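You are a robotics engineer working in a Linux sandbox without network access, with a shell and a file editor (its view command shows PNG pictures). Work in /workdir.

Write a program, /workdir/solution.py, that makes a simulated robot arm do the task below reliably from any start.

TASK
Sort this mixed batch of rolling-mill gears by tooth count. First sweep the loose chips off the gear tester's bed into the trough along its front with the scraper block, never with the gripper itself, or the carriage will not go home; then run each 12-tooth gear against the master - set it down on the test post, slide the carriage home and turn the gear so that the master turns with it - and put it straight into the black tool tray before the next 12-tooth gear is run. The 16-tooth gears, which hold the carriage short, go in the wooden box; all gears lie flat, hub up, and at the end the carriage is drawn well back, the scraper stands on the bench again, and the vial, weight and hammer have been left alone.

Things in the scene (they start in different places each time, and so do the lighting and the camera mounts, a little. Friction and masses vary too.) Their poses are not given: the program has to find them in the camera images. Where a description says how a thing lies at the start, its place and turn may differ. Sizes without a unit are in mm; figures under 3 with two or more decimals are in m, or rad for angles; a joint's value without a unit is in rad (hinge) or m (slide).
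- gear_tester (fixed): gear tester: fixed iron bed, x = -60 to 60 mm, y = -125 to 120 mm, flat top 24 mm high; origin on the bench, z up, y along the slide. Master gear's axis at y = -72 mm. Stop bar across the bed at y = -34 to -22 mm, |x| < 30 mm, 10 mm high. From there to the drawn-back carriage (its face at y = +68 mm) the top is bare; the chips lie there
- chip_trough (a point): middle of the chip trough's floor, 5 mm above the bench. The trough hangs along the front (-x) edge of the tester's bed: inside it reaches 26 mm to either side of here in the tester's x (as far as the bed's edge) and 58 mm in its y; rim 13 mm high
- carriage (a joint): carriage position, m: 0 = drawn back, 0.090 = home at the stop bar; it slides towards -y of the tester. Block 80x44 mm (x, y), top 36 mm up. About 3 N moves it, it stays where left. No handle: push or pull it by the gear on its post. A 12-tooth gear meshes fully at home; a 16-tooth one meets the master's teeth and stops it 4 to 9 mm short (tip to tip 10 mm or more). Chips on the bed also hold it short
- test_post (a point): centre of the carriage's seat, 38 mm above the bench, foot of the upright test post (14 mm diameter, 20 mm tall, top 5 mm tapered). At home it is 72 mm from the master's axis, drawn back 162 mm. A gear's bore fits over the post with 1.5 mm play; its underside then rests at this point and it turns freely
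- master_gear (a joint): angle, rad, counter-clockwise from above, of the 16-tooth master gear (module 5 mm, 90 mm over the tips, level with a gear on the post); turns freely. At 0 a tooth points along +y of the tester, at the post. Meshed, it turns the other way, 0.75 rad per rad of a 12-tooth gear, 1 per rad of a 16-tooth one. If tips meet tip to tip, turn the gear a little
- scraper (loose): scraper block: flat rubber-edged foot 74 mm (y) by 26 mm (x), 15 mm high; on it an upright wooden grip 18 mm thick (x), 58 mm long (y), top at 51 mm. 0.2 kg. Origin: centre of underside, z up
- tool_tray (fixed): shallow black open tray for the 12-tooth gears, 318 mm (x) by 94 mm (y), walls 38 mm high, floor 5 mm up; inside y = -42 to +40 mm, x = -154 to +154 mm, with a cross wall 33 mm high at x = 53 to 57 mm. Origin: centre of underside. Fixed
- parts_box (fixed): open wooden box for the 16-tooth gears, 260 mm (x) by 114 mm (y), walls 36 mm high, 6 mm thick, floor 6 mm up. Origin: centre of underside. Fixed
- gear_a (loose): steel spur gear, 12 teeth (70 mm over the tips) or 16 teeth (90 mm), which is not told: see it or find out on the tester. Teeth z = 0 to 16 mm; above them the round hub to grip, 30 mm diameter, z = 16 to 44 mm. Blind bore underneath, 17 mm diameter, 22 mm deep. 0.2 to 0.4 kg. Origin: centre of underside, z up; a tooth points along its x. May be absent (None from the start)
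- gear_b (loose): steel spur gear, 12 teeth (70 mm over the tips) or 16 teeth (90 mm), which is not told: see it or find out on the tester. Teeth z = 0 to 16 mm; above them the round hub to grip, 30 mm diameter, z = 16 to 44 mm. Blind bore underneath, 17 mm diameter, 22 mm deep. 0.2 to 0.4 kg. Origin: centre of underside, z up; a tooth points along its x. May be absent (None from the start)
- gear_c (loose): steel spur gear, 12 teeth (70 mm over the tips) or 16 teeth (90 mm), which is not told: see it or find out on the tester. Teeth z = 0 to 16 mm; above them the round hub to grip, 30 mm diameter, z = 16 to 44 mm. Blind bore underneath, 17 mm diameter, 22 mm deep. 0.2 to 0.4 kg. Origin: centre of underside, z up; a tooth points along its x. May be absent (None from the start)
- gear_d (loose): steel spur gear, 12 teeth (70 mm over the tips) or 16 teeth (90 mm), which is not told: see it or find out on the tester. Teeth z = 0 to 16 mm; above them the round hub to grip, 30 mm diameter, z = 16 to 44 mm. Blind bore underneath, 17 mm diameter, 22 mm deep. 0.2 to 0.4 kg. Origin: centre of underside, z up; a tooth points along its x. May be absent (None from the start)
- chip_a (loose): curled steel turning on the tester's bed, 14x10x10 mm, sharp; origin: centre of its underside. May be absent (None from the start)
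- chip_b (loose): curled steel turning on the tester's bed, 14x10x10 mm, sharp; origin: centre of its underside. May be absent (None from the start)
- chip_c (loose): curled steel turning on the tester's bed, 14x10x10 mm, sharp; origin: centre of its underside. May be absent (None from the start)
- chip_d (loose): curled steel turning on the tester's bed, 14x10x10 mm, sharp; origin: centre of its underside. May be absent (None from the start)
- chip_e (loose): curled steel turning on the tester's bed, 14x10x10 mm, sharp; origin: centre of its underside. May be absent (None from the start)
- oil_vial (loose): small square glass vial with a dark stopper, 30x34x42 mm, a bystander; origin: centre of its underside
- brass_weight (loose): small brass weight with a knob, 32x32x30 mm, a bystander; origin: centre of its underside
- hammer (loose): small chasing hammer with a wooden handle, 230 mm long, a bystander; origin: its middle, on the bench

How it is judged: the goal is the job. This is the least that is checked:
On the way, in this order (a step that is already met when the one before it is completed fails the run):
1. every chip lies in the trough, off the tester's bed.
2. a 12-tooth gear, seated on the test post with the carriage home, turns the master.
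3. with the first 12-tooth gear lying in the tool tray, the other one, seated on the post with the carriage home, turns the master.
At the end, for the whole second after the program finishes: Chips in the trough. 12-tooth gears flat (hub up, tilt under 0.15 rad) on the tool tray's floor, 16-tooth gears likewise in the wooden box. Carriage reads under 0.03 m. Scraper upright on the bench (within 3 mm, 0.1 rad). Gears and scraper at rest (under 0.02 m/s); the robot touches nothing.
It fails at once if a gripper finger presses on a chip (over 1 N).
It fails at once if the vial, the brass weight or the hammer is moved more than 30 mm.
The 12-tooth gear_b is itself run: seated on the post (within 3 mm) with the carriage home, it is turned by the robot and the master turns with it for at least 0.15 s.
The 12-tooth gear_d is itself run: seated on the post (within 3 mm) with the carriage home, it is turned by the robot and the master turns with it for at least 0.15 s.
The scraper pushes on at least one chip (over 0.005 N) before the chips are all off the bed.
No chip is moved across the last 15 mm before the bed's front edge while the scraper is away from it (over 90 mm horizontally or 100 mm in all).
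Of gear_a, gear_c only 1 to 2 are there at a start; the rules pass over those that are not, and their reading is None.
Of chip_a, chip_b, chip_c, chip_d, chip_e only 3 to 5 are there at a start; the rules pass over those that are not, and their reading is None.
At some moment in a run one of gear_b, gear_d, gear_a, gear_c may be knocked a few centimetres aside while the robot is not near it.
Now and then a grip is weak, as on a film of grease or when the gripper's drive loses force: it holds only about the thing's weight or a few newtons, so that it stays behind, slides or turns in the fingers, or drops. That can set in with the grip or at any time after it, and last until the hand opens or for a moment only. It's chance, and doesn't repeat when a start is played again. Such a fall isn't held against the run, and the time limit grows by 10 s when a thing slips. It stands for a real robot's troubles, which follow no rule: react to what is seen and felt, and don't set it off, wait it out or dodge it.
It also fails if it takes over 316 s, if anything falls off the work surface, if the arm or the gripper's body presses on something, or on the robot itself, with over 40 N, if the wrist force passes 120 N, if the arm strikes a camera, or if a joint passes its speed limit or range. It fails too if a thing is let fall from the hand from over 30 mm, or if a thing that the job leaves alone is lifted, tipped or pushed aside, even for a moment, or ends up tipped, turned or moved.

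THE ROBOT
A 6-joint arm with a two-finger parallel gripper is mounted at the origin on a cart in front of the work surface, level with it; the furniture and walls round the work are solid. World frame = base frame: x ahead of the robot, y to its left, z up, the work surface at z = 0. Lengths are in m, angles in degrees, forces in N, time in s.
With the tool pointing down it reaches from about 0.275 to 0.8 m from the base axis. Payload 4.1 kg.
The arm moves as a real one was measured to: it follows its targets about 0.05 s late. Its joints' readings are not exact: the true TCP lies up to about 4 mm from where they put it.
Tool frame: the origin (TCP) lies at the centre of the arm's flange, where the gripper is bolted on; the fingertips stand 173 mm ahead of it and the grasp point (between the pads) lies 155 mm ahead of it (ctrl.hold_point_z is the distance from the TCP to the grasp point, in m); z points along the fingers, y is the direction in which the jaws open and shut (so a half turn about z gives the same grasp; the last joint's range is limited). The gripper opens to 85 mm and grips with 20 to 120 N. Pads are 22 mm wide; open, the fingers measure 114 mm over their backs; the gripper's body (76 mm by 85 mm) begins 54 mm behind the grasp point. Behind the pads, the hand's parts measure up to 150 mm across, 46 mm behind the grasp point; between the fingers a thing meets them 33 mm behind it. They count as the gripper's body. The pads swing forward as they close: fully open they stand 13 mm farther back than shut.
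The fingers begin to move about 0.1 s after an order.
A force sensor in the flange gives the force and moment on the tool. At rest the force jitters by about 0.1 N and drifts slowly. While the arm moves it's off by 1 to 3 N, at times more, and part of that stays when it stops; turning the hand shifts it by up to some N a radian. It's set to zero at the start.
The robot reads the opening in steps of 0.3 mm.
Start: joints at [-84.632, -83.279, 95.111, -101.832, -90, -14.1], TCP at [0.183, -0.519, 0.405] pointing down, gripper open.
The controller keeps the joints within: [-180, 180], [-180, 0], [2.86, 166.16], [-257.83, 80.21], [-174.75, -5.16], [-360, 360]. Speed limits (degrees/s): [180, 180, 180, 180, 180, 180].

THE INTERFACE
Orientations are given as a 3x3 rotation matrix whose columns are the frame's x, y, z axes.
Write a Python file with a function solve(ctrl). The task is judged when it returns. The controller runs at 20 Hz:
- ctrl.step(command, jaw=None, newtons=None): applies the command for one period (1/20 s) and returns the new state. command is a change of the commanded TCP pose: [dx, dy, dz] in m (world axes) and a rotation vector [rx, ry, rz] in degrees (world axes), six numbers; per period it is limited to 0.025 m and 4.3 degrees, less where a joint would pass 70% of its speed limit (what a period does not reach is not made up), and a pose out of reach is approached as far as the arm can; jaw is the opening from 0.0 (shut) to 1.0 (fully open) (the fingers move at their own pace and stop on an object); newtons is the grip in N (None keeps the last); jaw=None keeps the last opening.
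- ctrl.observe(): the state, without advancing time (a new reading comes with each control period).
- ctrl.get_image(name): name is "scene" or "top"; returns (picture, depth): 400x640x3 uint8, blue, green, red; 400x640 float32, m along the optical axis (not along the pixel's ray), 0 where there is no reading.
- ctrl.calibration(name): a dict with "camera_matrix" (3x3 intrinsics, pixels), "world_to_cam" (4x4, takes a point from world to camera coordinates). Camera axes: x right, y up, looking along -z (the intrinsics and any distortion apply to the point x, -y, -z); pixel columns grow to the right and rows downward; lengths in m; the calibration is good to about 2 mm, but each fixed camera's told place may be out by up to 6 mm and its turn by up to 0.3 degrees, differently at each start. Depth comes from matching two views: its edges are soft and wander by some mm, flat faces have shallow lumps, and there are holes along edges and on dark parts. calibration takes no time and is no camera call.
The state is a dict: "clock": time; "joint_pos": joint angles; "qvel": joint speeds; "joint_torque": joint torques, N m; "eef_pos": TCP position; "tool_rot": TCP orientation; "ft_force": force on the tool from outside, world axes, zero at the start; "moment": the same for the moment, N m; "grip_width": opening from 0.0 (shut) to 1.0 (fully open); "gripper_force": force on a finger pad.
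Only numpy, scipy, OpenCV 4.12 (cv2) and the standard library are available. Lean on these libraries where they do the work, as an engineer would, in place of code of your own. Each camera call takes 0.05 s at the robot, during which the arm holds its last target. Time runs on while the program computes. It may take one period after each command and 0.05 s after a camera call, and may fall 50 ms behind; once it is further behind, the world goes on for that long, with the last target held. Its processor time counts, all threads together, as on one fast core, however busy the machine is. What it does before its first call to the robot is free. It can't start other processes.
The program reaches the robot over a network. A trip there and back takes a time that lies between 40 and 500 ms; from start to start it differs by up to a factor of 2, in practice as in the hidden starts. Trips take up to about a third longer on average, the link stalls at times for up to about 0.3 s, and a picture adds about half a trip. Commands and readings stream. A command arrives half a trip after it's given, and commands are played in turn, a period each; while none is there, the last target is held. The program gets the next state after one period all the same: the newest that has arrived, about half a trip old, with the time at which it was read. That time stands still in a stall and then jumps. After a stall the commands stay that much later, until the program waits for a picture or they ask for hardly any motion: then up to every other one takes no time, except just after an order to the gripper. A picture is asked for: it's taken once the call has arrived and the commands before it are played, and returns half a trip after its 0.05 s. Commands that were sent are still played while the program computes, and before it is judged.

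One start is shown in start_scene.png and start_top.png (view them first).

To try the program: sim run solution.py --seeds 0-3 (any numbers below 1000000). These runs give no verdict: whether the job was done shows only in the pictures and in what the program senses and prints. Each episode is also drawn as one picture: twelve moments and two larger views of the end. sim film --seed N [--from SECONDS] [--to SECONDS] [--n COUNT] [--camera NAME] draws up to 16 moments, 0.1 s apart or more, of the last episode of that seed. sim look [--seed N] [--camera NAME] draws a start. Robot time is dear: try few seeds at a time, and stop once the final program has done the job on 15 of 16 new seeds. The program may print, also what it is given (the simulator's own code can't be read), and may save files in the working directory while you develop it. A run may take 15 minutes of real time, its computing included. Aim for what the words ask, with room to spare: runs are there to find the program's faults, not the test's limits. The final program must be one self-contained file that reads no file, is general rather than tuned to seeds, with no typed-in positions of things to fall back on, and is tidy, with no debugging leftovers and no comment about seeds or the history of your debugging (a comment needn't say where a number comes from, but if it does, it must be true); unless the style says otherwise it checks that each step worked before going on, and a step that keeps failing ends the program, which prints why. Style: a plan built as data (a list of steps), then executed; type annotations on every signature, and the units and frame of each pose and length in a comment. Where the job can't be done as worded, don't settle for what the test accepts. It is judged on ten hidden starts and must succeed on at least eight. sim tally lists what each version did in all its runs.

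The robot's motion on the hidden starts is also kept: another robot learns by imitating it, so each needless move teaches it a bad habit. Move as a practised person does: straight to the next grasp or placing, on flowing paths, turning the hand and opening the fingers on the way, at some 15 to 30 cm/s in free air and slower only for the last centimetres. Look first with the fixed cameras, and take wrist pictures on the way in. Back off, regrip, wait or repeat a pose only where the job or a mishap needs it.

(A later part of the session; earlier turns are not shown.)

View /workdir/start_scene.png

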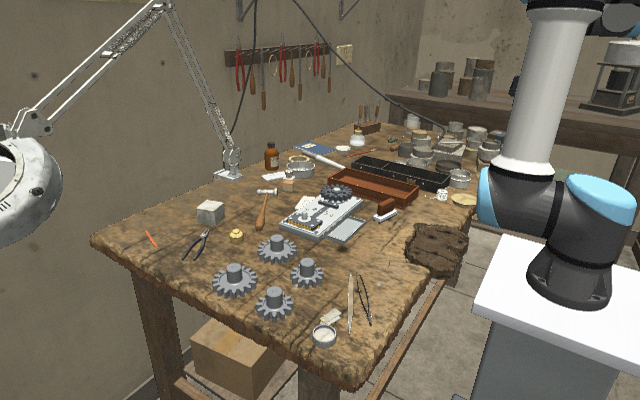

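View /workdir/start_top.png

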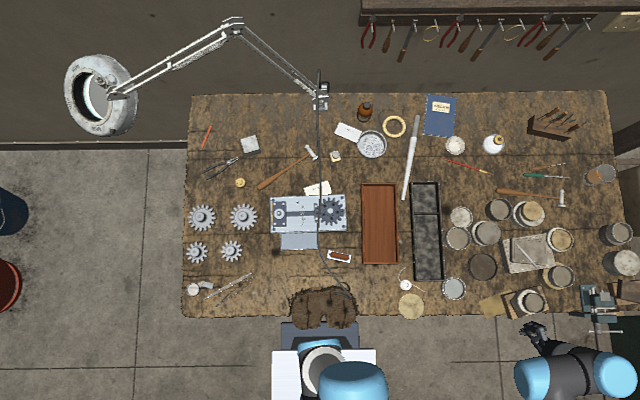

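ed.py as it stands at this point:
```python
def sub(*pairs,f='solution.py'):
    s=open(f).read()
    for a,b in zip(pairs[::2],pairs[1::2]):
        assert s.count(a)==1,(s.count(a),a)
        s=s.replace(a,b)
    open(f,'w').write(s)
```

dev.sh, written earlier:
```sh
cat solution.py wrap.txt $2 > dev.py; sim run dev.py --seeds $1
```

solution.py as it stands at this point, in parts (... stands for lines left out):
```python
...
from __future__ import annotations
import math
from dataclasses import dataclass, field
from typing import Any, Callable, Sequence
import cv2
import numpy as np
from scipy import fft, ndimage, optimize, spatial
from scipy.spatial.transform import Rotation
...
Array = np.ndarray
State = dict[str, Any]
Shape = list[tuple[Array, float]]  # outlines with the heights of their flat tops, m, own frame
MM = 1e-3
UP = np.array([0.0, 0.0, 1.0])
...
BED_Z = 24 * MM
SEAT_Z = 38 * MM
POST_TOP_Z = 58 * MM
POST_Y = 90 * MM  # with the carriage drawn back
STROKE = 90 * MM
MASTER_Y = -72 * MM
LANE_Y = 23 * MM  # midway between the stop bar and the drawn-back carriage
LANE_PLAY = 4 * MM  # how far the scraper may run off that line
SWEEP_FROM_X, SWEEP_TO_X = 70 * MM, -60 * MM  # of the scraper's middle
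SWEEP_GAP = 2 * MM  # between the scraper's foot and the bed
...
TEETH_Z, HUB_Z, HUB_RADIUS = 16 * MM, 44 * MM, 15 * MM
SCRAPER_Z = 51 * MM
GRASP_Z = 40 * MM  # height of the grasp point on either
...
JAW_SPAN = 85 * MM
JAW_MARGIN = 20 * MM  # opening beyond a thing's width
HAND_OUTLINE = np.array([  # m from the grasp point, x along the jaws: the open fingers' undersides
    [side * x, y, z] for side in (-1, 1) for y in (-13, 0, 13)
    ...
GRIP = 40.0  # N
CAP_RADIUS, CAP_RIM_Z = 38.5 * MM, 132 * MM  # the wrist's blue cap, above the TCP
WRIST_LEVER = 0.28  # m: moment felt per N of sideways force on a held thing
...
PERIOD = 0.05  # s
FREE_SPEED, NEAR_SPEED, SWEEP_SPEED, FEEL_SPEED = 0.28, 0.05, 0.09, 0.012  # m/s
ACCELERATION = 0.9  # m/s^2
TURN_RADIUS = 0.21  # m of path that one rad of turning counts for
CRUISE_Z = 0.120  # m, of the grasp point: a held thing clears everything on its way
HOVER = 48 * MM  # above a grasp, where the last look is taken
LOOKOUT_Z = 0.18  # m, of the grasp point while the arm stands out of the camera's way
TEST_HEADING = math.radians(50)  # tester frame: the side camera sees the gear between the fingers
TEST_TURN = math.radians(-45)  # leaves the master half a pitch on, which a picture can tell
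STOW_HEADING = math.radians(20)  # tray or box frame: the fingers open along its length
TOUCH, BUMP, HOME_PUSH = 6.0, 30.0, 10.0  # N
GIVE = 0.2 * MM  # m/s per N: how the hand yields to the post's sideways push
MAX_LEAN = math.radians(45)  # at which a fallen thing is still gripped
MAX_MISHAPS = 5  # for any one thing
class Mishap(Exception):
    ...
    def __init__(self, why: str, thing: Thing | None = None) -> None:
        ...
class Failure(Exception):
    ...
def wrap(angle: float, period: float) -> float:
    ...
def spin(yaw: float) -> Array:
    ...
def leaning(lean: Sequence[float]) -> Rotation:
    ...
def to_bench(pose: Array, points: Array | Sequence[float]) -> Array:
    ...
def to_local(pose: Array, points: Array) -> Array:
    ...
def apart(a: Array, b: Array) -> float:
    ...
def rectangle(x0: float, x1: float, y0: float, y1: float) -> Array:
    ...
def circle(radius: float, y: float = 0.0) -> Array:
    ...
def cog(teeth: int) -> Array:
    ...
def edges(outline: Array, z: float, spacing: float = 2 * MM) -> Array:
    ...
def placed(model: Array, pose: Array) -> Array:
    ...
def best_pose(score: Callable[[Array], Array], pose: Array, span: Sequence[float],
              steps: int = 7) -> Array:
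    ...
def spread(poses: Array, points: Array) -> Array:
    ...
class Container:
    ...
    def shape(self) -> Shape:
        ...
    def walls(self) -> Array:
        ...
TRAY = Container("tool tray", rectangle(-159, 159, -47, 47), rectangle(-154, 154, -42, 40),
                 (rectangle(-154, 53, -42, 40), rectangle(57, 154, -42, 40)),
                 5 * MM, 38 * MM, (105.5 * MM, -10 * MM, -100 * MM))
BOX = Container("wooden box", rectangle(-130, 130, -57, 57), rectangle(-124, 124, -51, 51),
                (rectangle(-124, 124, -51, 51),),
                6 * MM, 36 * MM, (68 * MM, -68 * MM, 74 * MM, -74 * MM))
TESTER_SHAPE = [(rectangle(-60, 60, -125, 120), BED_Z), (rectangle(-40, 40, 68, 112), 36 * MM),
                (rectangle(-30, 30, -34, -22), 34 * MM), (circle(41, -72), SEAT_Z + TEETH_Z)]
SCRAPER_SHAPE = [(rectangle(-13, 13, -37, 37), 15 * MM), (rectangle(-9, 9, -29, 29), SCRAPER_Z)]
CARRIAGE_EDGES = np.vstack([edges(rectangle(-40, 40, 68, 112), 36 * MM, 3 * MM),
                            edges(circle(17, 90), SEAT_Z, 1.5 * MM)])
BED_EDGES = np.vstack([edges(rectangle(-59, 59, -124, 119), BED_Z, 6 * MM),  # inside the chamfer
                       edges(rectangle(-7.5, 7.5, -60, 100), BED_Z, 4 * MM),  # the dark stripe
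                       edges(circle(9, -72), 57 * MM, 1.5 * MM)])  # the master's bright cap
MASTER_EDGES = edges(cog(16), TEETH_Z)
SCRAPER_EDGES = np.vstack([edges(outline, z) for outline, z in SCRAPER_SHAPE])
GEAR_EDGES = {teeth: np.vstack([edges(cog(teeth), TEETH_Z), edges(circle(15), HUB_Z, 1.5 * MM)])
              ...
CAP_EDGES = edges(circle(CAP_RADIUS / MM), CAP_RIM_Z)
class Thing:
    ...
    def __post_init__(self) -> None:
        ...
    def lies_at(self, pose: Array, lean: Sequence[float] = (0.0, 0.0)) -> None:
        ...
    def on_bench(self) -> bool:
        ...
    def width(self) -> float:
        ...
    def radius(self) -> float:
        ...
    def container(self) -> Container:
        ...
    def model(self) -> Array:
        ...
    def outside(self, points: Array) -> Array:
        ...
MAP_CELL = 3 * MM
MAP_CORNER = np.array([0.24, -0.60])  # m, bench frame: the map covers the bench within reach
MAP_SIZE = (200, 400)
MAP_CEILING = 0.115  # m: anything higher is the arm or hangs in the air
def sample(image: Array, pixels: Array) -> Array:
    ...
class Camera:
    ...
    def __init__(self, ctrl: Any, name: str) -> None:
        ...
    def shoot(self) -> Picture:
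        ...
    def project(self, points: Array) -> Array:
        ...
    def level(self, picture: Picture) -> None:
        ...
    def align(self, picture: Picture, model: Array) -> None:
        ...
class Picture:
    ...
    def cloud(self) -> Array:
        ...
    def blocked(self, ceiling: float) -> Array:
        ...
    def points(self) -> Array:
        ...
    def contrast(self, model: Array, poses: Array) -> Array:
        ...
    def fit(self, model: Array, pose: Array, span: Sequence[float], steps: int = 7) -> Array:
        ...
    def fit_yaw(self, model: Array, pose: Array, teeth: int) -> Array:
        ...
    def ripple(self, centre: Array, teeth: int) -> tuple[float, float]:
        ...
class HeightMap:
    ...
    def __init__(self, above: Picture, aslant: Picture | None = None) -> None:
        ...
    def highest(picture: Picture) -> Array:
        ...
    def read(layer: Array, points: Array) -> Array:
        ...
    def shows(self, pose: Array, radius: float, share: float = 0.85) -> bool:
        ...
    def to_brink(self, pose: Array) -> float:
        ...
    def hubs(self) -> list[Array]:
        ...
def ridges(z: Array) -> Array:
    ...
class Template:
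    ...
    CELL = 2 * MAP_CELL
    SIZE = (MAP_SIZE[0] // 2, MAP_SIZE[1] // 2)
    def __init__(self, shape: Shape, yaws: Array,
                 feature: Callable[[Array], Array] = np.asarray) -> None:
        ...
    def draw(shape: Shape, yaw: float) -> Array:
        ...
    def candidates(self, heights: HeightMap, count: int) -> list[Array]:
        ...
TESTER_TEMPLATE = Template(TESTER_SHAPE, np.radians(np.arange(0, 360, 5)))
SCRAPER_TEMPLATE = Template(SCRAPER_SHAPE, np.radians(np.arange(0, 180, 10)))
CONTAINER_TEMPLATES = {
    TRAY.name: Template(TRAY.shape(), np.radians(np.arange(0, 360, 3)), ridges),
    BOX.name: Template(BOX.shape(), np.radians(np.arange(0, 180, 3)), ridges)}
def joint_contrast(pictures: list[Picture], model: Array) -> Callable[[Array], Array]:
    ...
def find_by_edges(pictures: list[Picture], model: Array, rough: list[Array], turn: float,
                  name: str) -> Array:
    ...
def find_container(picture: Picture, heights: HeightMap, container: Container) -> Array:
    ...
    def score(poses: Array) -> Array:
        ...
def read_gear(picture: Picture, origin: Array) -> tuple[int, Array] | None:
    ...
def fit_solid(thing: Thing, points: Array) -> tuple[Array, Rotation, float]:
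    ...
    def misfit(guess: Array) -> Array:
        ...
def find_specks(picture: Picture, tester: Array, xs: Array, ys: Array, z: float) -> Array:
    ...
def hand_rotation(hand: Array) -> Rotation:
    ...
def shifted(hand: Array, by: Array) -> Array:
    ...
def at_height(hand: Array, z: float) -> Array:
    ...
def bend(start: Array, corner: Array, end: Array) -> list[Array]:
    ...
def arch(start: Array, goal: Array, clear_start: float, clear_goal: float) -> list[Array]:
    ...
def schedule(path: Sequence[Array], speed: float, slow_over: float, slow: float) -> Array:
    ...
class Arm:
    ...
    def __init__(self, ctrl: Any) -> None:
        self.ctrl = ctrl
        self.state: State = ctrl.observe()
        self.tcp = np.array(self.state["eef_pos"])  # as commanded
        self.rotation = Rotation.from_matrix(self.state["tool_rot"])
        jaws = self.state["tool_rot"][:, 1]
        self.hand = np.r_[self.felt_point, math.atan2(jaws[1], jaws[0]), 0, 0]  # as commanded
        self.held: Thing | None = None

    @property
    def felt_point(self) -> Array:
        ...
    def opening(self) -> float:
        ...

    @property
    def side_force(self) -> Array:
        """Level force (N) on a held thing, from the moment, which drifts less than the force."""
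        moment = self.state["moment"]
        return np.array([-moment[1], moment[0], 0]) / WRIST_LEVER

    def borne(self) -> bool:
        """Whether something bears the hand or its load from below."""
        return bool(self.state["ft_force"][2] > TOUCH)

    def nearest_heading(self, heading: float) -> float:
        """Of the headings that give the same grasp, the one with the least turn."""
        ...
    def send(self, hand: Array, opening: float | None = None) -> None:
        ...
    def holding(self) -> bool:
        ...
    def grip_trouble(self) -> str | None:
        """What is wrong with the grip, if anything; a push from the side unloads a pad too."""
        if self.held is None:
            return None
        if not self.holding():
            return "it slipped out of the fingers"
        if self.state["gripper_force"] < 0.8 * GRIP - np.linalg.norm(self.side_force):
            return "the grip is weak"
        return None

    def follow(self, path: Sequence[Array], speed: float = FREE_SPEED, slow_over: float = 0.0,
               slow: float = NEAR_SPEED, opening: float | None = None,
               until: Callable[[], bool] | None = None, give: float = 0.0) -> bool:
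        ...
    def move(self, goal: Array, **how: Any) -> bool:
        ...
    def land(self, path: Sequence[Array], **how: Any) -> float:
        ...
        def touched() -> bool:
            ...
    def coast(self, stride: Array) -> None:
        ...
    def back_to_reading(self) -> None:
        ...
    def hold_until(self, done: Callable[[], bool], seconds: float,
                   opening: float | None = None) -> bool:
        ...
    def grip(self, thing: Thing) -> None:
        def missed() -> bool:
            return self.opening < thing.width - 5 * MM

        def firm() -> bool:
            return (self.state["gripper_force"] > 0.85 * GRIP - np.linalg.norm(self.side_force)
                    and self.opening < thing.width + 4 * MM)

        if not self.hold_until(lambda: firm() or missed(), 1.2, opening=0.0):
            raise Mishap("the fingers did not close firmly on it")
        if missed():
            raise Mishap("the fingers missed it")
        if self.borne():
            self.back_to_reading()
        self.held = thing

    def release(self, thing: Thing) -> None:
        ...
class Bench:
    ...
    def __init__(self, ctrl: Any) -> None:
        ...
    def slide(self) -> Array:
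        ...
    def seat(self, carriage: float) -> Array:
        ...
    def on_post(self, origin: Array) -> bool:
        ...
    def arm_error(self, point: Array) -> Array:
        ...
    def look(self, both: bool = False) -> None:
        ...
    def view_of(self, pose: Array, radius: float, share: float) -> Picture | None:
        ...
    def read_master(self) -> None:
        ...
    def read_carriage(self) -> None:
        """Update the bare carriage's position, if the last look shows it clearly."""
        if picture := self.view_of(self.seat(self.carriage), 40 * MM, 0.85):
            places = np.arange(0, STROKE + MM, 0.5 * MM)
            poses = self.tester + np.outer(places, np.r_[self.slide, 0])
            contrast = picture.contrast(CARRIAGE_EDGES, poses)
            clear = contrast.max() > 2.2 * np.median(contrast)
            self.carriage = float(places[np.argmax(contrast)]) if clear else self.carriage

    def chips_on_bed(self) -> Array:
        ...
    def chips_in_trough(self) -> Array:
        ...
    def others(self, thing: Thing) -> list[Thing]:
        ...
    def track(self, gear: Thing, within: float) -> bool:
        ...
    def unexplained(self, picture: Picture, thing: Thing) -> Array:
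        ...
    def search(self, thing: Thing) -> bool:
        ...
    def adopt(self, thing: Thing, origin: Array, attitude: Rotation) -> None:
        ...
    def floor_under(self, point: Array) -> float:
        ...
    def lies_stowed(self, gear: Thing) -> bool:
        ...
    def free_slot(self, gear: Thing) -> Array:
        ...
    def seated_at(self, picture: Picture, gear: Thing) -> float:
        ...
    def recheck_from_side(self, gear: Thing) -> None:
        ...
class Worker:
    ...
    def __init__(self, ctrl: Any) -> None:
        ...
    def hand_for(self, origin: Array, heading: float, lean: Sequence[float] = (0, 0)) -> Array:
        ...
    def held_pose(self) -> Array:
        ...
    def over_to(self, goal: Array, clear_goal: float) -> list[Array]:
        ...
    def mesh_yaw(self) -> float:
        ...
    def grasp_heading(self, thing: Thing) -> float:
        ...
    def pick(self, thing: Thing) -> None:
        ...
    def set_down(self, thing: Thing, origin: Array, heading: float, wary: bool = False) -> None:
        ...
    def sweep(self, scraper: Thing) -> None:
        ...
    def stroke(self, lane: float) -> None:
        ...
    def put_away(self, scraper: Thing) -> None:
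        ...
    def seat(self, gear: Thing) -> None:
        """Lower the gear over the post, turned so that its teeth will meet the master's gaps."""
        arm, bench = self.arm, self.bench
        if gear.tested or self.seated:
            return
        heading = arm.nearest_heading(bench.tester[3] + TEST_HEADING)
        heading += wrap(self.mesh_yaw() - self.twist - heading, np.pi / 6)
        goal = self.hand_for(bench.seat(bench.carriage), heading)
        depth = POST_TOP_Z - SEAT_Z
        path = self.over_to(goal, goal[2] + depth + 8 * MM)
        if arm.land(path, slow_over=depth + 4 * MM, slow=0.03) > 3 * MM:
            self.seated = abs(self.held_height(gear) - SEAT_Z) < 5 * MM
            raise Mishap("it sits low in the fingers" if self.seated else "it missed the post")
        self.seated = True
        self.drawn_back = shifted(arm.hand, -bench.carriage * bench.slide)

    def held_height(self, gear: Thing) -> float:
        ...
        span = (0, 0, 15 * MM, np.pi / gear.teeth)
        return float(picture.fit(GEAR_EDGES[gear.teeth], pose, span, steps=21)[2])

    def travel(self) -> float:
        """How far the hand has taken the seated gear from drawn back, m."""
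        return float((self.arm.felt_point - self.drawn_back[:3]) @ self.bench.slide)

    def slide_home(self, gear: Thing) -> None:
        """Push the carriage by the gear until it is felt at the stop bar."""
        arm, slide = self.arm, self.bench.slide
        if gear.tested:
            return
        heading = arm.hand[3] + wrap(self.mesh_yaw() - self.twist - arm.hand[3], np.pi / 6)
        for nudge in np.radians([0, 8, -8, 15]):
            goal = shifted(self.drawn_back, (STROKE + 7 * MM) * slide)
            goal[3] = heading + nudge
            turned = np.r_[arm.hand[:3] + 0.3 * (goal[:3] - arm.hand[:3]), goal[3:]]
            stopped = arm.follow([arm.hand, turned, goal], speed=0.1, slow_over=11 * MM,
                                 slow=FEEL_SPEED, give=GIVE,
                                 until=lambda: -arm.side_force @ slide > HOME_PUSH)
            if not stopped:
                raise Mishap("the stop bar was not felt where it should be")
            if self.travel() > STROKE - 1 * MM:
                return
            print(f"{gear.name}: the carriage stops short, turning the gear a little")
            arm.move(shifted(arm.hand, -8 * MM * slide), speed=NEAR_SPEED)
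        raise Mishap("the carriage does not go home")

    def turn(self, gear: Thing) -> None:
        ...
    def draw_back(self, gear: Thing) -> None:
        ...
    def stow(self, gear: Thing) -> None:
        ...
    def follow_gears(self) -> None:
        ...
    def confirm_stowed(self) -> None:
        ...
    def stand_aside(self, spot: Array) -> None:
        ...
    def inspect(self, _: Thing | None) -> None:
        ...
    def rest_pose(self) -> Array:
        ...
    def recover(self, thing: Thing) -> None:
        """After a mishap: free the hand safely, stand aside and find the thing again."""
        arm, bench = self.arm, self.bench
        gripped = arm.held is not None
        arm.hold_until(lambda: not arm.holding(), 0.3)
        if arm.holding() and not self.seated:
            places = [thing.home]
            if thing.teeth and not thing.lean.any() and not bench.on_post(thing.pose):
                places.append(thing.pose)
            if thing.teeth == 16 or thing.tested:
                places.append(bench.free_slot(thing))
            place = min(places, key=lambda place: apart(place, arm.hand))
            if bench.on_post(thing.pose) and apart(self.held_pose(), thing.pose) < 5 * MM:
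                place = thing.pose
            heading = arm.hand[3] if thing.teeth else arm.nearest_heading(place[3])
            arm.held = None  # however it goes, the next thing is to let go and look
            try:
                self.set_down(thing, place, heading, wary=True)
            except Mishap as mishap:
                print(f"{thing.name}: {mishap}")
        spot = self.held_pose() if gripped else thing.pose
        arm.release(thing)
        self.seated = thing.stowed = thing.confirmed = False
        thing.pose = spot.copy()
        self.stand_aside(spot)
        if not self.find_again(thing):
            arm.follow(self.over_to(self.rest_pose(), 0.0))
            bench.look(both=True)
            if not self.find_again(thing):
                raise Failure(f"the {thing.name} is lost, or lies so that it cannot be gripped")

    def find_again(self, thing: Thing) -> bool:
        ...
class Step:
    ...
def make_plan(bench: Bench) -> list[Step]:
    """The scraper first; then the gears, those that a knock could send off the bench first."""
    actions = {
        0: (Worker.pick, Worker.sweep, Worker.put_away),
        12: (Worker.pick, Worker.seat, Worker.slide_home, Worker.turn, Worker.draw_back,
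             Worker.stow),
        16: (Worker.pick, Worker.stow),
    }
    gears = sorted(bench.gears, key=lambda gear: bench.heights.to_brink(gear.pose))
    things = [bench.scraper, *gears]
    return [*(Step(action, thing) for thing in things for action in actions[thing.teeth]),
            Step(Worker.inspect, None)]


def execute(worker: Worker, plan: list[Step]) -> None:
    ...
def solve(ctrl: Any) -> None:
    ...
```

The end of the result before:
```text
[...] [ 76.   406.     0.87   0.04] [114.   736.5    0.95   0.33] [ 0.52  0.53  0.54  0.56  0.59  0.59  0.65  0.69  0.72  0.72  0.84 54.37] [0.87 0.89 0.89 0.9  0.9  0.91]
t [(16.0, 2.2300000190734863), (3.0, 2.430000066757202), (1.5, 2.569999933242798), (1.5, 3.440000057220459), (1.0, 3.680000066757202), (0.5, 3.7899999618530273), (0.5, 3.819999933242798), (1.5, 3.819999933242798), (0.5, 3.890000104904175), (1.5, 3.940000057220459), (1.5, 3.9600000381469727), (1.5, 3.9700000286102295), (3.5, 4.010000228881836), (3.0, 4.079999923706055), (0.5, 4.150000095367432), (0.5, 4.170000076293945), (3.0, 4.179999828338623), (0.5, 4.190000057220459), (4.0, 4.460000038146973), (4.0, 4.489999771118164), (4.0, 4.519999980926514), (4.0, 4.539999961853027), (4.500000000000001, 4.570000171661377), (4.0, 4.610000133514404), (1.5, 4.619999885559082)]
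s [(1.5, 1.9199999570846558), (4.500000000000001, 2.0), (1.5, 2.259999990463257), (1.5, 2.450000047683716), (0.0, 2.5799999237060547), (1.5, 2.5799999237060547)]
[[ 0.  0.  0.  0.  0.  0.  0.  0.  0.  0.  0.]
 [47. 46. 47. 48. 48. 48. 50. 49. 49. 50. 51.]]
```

```bash
cd /workdir; sed -i '/DBG/d; s/contrast.max() > 2.2 \*/contrast.max() > 2.4 */' solution.py; sh dev.sh 22-25 | grep -v drawn;  sh dev.sh 28-31 | grep -v drawn
```

```text
seed 22: ran (56.98 s, 1.24 s of it while the program computed)
  peaks (forces smoothed over 0.04 s; joint_speed as a share of its limit): {'wrist_N': 17.19, 'joint_speed': 0.38}
  printed:
    Done: bed swept, 12-tooth gears run, all gears sorted.
    id 29196
    in slots [[-11.2, 1.5, 5.0], [68.8, -2.1, 6.0], [104.5, -0.1, 5.0], [-66.8, -1.6, 6.0]] car 2.5
    weak []
seed 23: ran (52.09 s, 0.89 s of it while the program computed)
  peaks (forces smoothed over 0.04 s; joint_speed as a share of its limit): {'wrist_N': 17.25, 'joint_speed': 0.39}
  printed:
    Done: bed swept, 12-tooth gears run, all gears sorted.
    id 426
    in slots [[103.1, 0.7, 5.0], [-11.9, 1.4, 5.0], [45.5, -5.0, 6.0]] car 3.0
    weak []
seed 24: ran (54.35 s, 1.07 s of it while the program computed)
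  peaks (forces smoothed over 0.04 s; joint_speed as a share of its limit): {'wrist_N': 15.06, 'joint_speed': 0.42}
  printed:
    16-tooth gear 3: the grip is weak (during stow)
    Done: bed swept, 12-tooth gears run, all gears sorted.
    id 52387
    in slots [[105.5, 1.7, 5.0], [-11.2, 2.2, 5.0], [69.2, -2.8, 6.0]] car 2.0
    weak [('stow', 29.4, 16), ('stow', 29.5, 3)]
    31.5 recover 16-tooth gear 3 [623.3 345.    0.    5.2]
seed 25: ran (47.96 s, 0.9 s of it while the program computed)
  peaks (forces smoothed over 0.04 s; joint_speed as a share of its limit): {'wrist_N': 16.47, 'joint_speed': 0.4}
  printed:
    Done: bed swept, 12-tooth gears run, all gears sorted.
    id 9761
    in slots [[68.3, 1.2, 6.0], [105.2, -0.0, 5.0], [-10.6, 0.5, 5.0]] car 3.5
    weak []
4 run
seed 28: ran (49.16 s, 0.97 s of it while the program computed)
  peaks (forces smoothed over 0.04 s; joint_speed as a share of its limit): {'wrist_N': 17.07, 'joint_speed': 0.42}
  printed:
    Done: bed swept, 12-tooth gears run, all gears sorted.
    id 35106
    in slots [[68.8, 2.9, 6.0], [-10.8, 0.1, 5.0], [104.7, 0.3, 5.0]] car 2.5
    weak []
seed 29: ran (57.37 s, 1.32 s of it while the program computed)
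  peaks (forces smoothed over 0.04 s; joint_speed as a share of its limit): {'wrist_N': 17.2, 'joint_speed': 0.27}
  printed:
    Done: bed swept, 12-tooth gears run, all gears sorted.
    id 38366
    in slots [[-9.0, -2.1, 5.0], [68.2, -2.2, 6.0], [-67.3, -1.7, 6.0], [106.3, 1.8, 5.0]] car 5.0
    weak []
seed 30: ran (50.05 s, 0.93 s of it while the program computed)
  peaks (forces smoothed over 0.04 s; joint_speed as a share of its limit): {'wrist_N': 20.52, 'joint_speed': 0.27}
  printed:
    Done: bed swept, 12-tooth gears run, all gears sorted.
    id 29170
    in slots [[-10.9, 1.1, 5.0], [67.1, 2.0, 6.0], [106.3, -0.3, 5.0]] car 2.5
    weak []
seed 31: ran (57.48 s, 1.29 s of it while the program computed)
  peaks (forces smoothed over 0.04 s; joint_speed as a share of its limit): {'wrist_N': 15.58, 'joint_speed': 0.27}
  printed:
    Done: bed swept, 12-tooth gears run, all gears sorted.
    id 28551
    in slots [[-68.4, 1.4, 6.0], [-11.1, 1.8, 5.0], [104.3, 1.1, 5.0], [66.7, 1.9, 6.0]] car 2.5
    weak []
4 run
```

```bash
cd /workdir; cat > p.py <<'E'
from ed import sub
sub('''        self.held: Thing | None = None
''','''        self.held: Thing | None = None
        self.trusted = False  # the grip has not been felt to weaken
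''',
'''        if self.state["gripper_force"] < 0.8 * GRIP - np.linalg.norm(self.side_force):
''','''        if self.trusted and self.pad_force < 0.8 * GRIP:
            self.trusted = False
''',
'''        """What is wrong with the grip, if anything; a push from the side unloads a pad too."""
''','''        """What has gone wrong with the grip, if anything."""
''',
'''            return (self.state["gripper_force"] > 0.85 * GRIP - np.linalg.norm(self.side_force)
                    and self.opening < thing.width + 4 * MM)
''','''            return self.pad_force > 0.85 * GRIP and self.opening < thing.width + 4 * MM
''',
'''    def borne(self)''','''    @property
    def pad_force(self) -> float:
        """The grip (N), allowing for a pad being unloaded by a push from the side."""
        return float(self.state["gripper_force"] + np.linalg.norm(self.side_force))

    def borne(self)''',
'''        self.held = thing

''','''        self.held, self.trusted = thing, True

''',
'''            arm.held = None  # however it goes, the next thing is to let go and look
''','''            arm.trusted = False
''',
'''        self.seated = True
        self.drawn_back''','''        if arm.state["ft_force"][2] < 0:  # its weight still hangs on the fingers
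            deepest = shifted(arm.hand, -5 * MM * UP)
            if arm.land([arm.hand, deepest], speed=4 * MM) < 0.1 * MM:
                raise Mishap("the seat was not felt under it")
        self.seated = True
        self.drawn_back''')
E
python3 p.py
cat > inj2.txt <<'E'

import random as _r
_done=set();_at={}
def _inject(s,jaw,n):
    cur=_L.get('cur');k=len(_L['steps'])-_L.get('t0',0)
    if s.force:
        if jaw: s.force=0
        else: return jaw,20
    if cur and cur[1] not in _done and _L['w'].arm.held and cur[0]!='recover':
        N=_L['w'].arm.held.teeth
        st,t=_at.setdefault(cur[1],{0:('sweep',_r.randint(5,90)),16:('stow',_r.randint(5,50)),12:(_r.choice(['slide_home','turn','stow','seat']),_r.randint(3,22))}[N])
        if cur[0]==st and k==t:
            s.force=1;_done.add(cur[1]);print('WEAK',cur,(_L['w'].arm.hand[:3]*1e3).round())
    return jaw,n
E
sed -i 's/s.force=3;s.wide=(_L\[.w.\].arm.held.width+.004)/s.force=4;s.wide=(_L["w"].arm.held.width+.002)/' inj1.txt
sh dev.sh 32-33 inj2.txt | grep -v drawn; sh dev.sh 34-36 inj1.txt | grep -v drawn
```

```text
seed 32: ran (60.76 s, 0.65 s of it while the program computed)
  peaks (forces smoothed over 0.04 s; joint_speed as a share of its limit): {'wrist_N': 16.56, 'joint_speed': 0.33}
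  printed:
    WEAK ('sweep', 'scraper') [633.  62.  66.]
    WEAK ('stow', '16-tooth gear 1') [462. 378.  79.]
    12-tooth gear 3: the grip is weak (during seat)
    WEAK ('stow', '12-tooth gear 3') [573. 112. 114.]
    WEAK ('seat', '12-tooth gear 2') [536. 229.  91.]
    Done: bed swept, 12-tooth gears run, all gears sorted.
    id 39665
    in slots [[78.8, -5.7, 6.0], [-11.0, 1.3, 5.0], [104.5, 0.8, 5.0]] car 3.0
    weak [('seat', 24.1, 22), ('seat', 24.2, 18)]
    30.6 recover 12-tooth gear 3 [609.7 297.7   0.    4.6]
seed 33: ran (49.65 s, 0.77 s of it while the program computed)
  peaks (forces smoothed over 0.04 s; joint_speed as a share of its limit): {'wrist_N': 16.31, 'joint_speed': 0.46}
  printed:
    WEAK ('sweep', 'scraper') [447. -23. 106.]
    WEAK ('stow', '16-tooth gear 2') [532.  40. 120.]
    WEAK ('slide_home', '12-tooth gear 3') [564.  55.  78.]
    WEAK ('slide_home', '12-tooth gear 1') [563.  55.  78.]
    Done: bed swept, 12-tooth gears run, all gears sorted.
    id 54338
    in slots [[-10.7, -0.2, 5.0], [66.6, 2.8, 6.0], [104.4, -0.1, 5.0]] car 3.0
    weak []
2 run
seed 34: ran (81.76 s, 1.51 s of it while the program computed)
  peaks (forces smoothed over 0.04 s; joint_speed as a share of its limit): {'wrist_N': 53.54, 'joint_speed': 0.38}
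  printed:
    scraper: the grip is weak (during sweep)
    DROP ('sweep', 'scraper') [473.  14. 120.]
    scraper: the grip is weak (during sweep)
    DROP ('seat', '12-tooth gear 2') [569. 168.  78.]
    12-tooth gear 2: the grip is weak (during slide_home)
    DROP ('stow', '16-tooth gear 1') [ 614. -107.  120.]
    16-tooth gear 1: the grip is weak (during stow)
    DROP ('seat', '12-tooth gear 3') [568. 168.  77.]
    12-tooth gear 3: the grip is weak (during slide_home)
    Done: bed swept, 12-tooth gears run, all gears sorted.
    id 45482
    in slots [[54.6, -0.2, 6.0], [105.0, 0.3, 5.0], [-10.9, 0.8, 5.0]] car 3.0
    weak [('sweep', 5.9, 24), ('sweep', 21.1, 0), ('seat', 38.7, 0), ('slide_home', 38.9, 0), ('slide_home', 66.5, 0)]
    12.6 recover scraper [444.  -47.7   0.  125. ]
    22.9 recover scraper [460.6  -7.2   0.  -42.8]
    40.7 recover 12-tooth gear 2 [563.4 166.7  38.  -10.7]
    59.6 recover 16-tooth gear 1 [ 622.7 -177.7    6.    -3.7]
    68.3 recover 12-tooth gear 3 [563.9 167.3  38.  -56.3]
seed 35: stopped at 100.94 s: the program stopped with an error, or used up its computing time (100.94 s, 1.91 s of it while the program computed)
  peaks (forces smoothed over 0.04 s; joint_speed as a share of its limit): {'wrist_N': 41.6, 'joint_speed': 0.27}
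  printed:
    Traceback (most recent call last):
      File "/workdir/dev.py", line 1449, in solve
        _pk.dump(_L,open(f'data/r{k}.pkl','wb'))
        ~~~~~~~~^^^^^^^^^^^^^^^^^^^^^^^^^^^^^^^^
    OSError: [Errno 27] File too large
    scraper: the grip is weak (during sweep)
    DROP ('sweep', 'scraper') [546.  77.  66.]
    scraper: the grip is weak (during sweep)
    12-tooth gear 3: the grip is weak (during seat)
    DROP ('seat', '12-tooth gear 3') [566. 146. 112.]
    12-tooth gear 3: the grip is weak (during seat)
    DROP ('stow', '16-tooth gear 1') [452. -61. 120.]
    16-tooth gear 1: the grip is weak (during stow)
    DROP ('stow', '12-tooth gear 4') [ 539. -335.   88.]
    12-tooth gear 4: the grip is weak (during stow)
    DROP ('stow', '16-tooth gear 2') [541.  42. 120.]
    16-tooth gear 2: the grip is weak (during stow)
    Done: bed swept, 12-tooth gears run, all gears sorted.
    id 29591
    in slots [[53.3, -4.0, 6.0], [-67.4, -0.7, 6.0], [104.9, 1.5, 5.0], [-9.9, 1.1, 5.0]] car 3.0
seed 36: ran (77.67 s, 1.93 s of it while the program computed)
  peaks (forces smoothed over 0.04 s; joint_speed as a share of its limit): {'wrist_N': 118.89, 'joint_speed': 0.42}
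  printed:
    DROP ('sweep', 'scraper') [432. -51. 109.]
    scraper: the grip is weak (during sweep)
    scraper: it came down on something
    DROP ('seat', '12-tooth gear 2') [553. 138.  78.]
    12-tooth gear 2: the grip is weak (during seat)
    DROP ('stow', '16-tooth gear 1') [466.  25. 120.]
    16-tooth gear 1: the grip is weak (during stow)
    DROP ('seat', '12-tooth gear 3') [613. 188. 117.]
    12-tooth gear 3: the grip is weak (during seat)
    Stopped: the 12-tooth gear 3 is lost, or lies so that it cannot be gripped.
    id 50142
    in slots [[69.7, -1.0, 6.0], [104.1, 0.8, 5.0], [36.1, 475.8, 76.7]] car 3.0
    weak [('sweep', 9.9, 0), ('sweep', 10.0, 0), ('seat', 29.0, 0), ('seat', 70.3, 0)]
    12.0 recover scraper [425.2 -64.2   0.  -30.4]
    35.8 recover 12-tooth gear 2 [616.7 338.4   0.    0.1]
    58.7 recover 16-tooth gear 1 [453.3 -27.9  30.2 -24.9]
    75.5 recover 12-tooth gear 3 [554.9 138.4  76.7  14.1]
3 run
```

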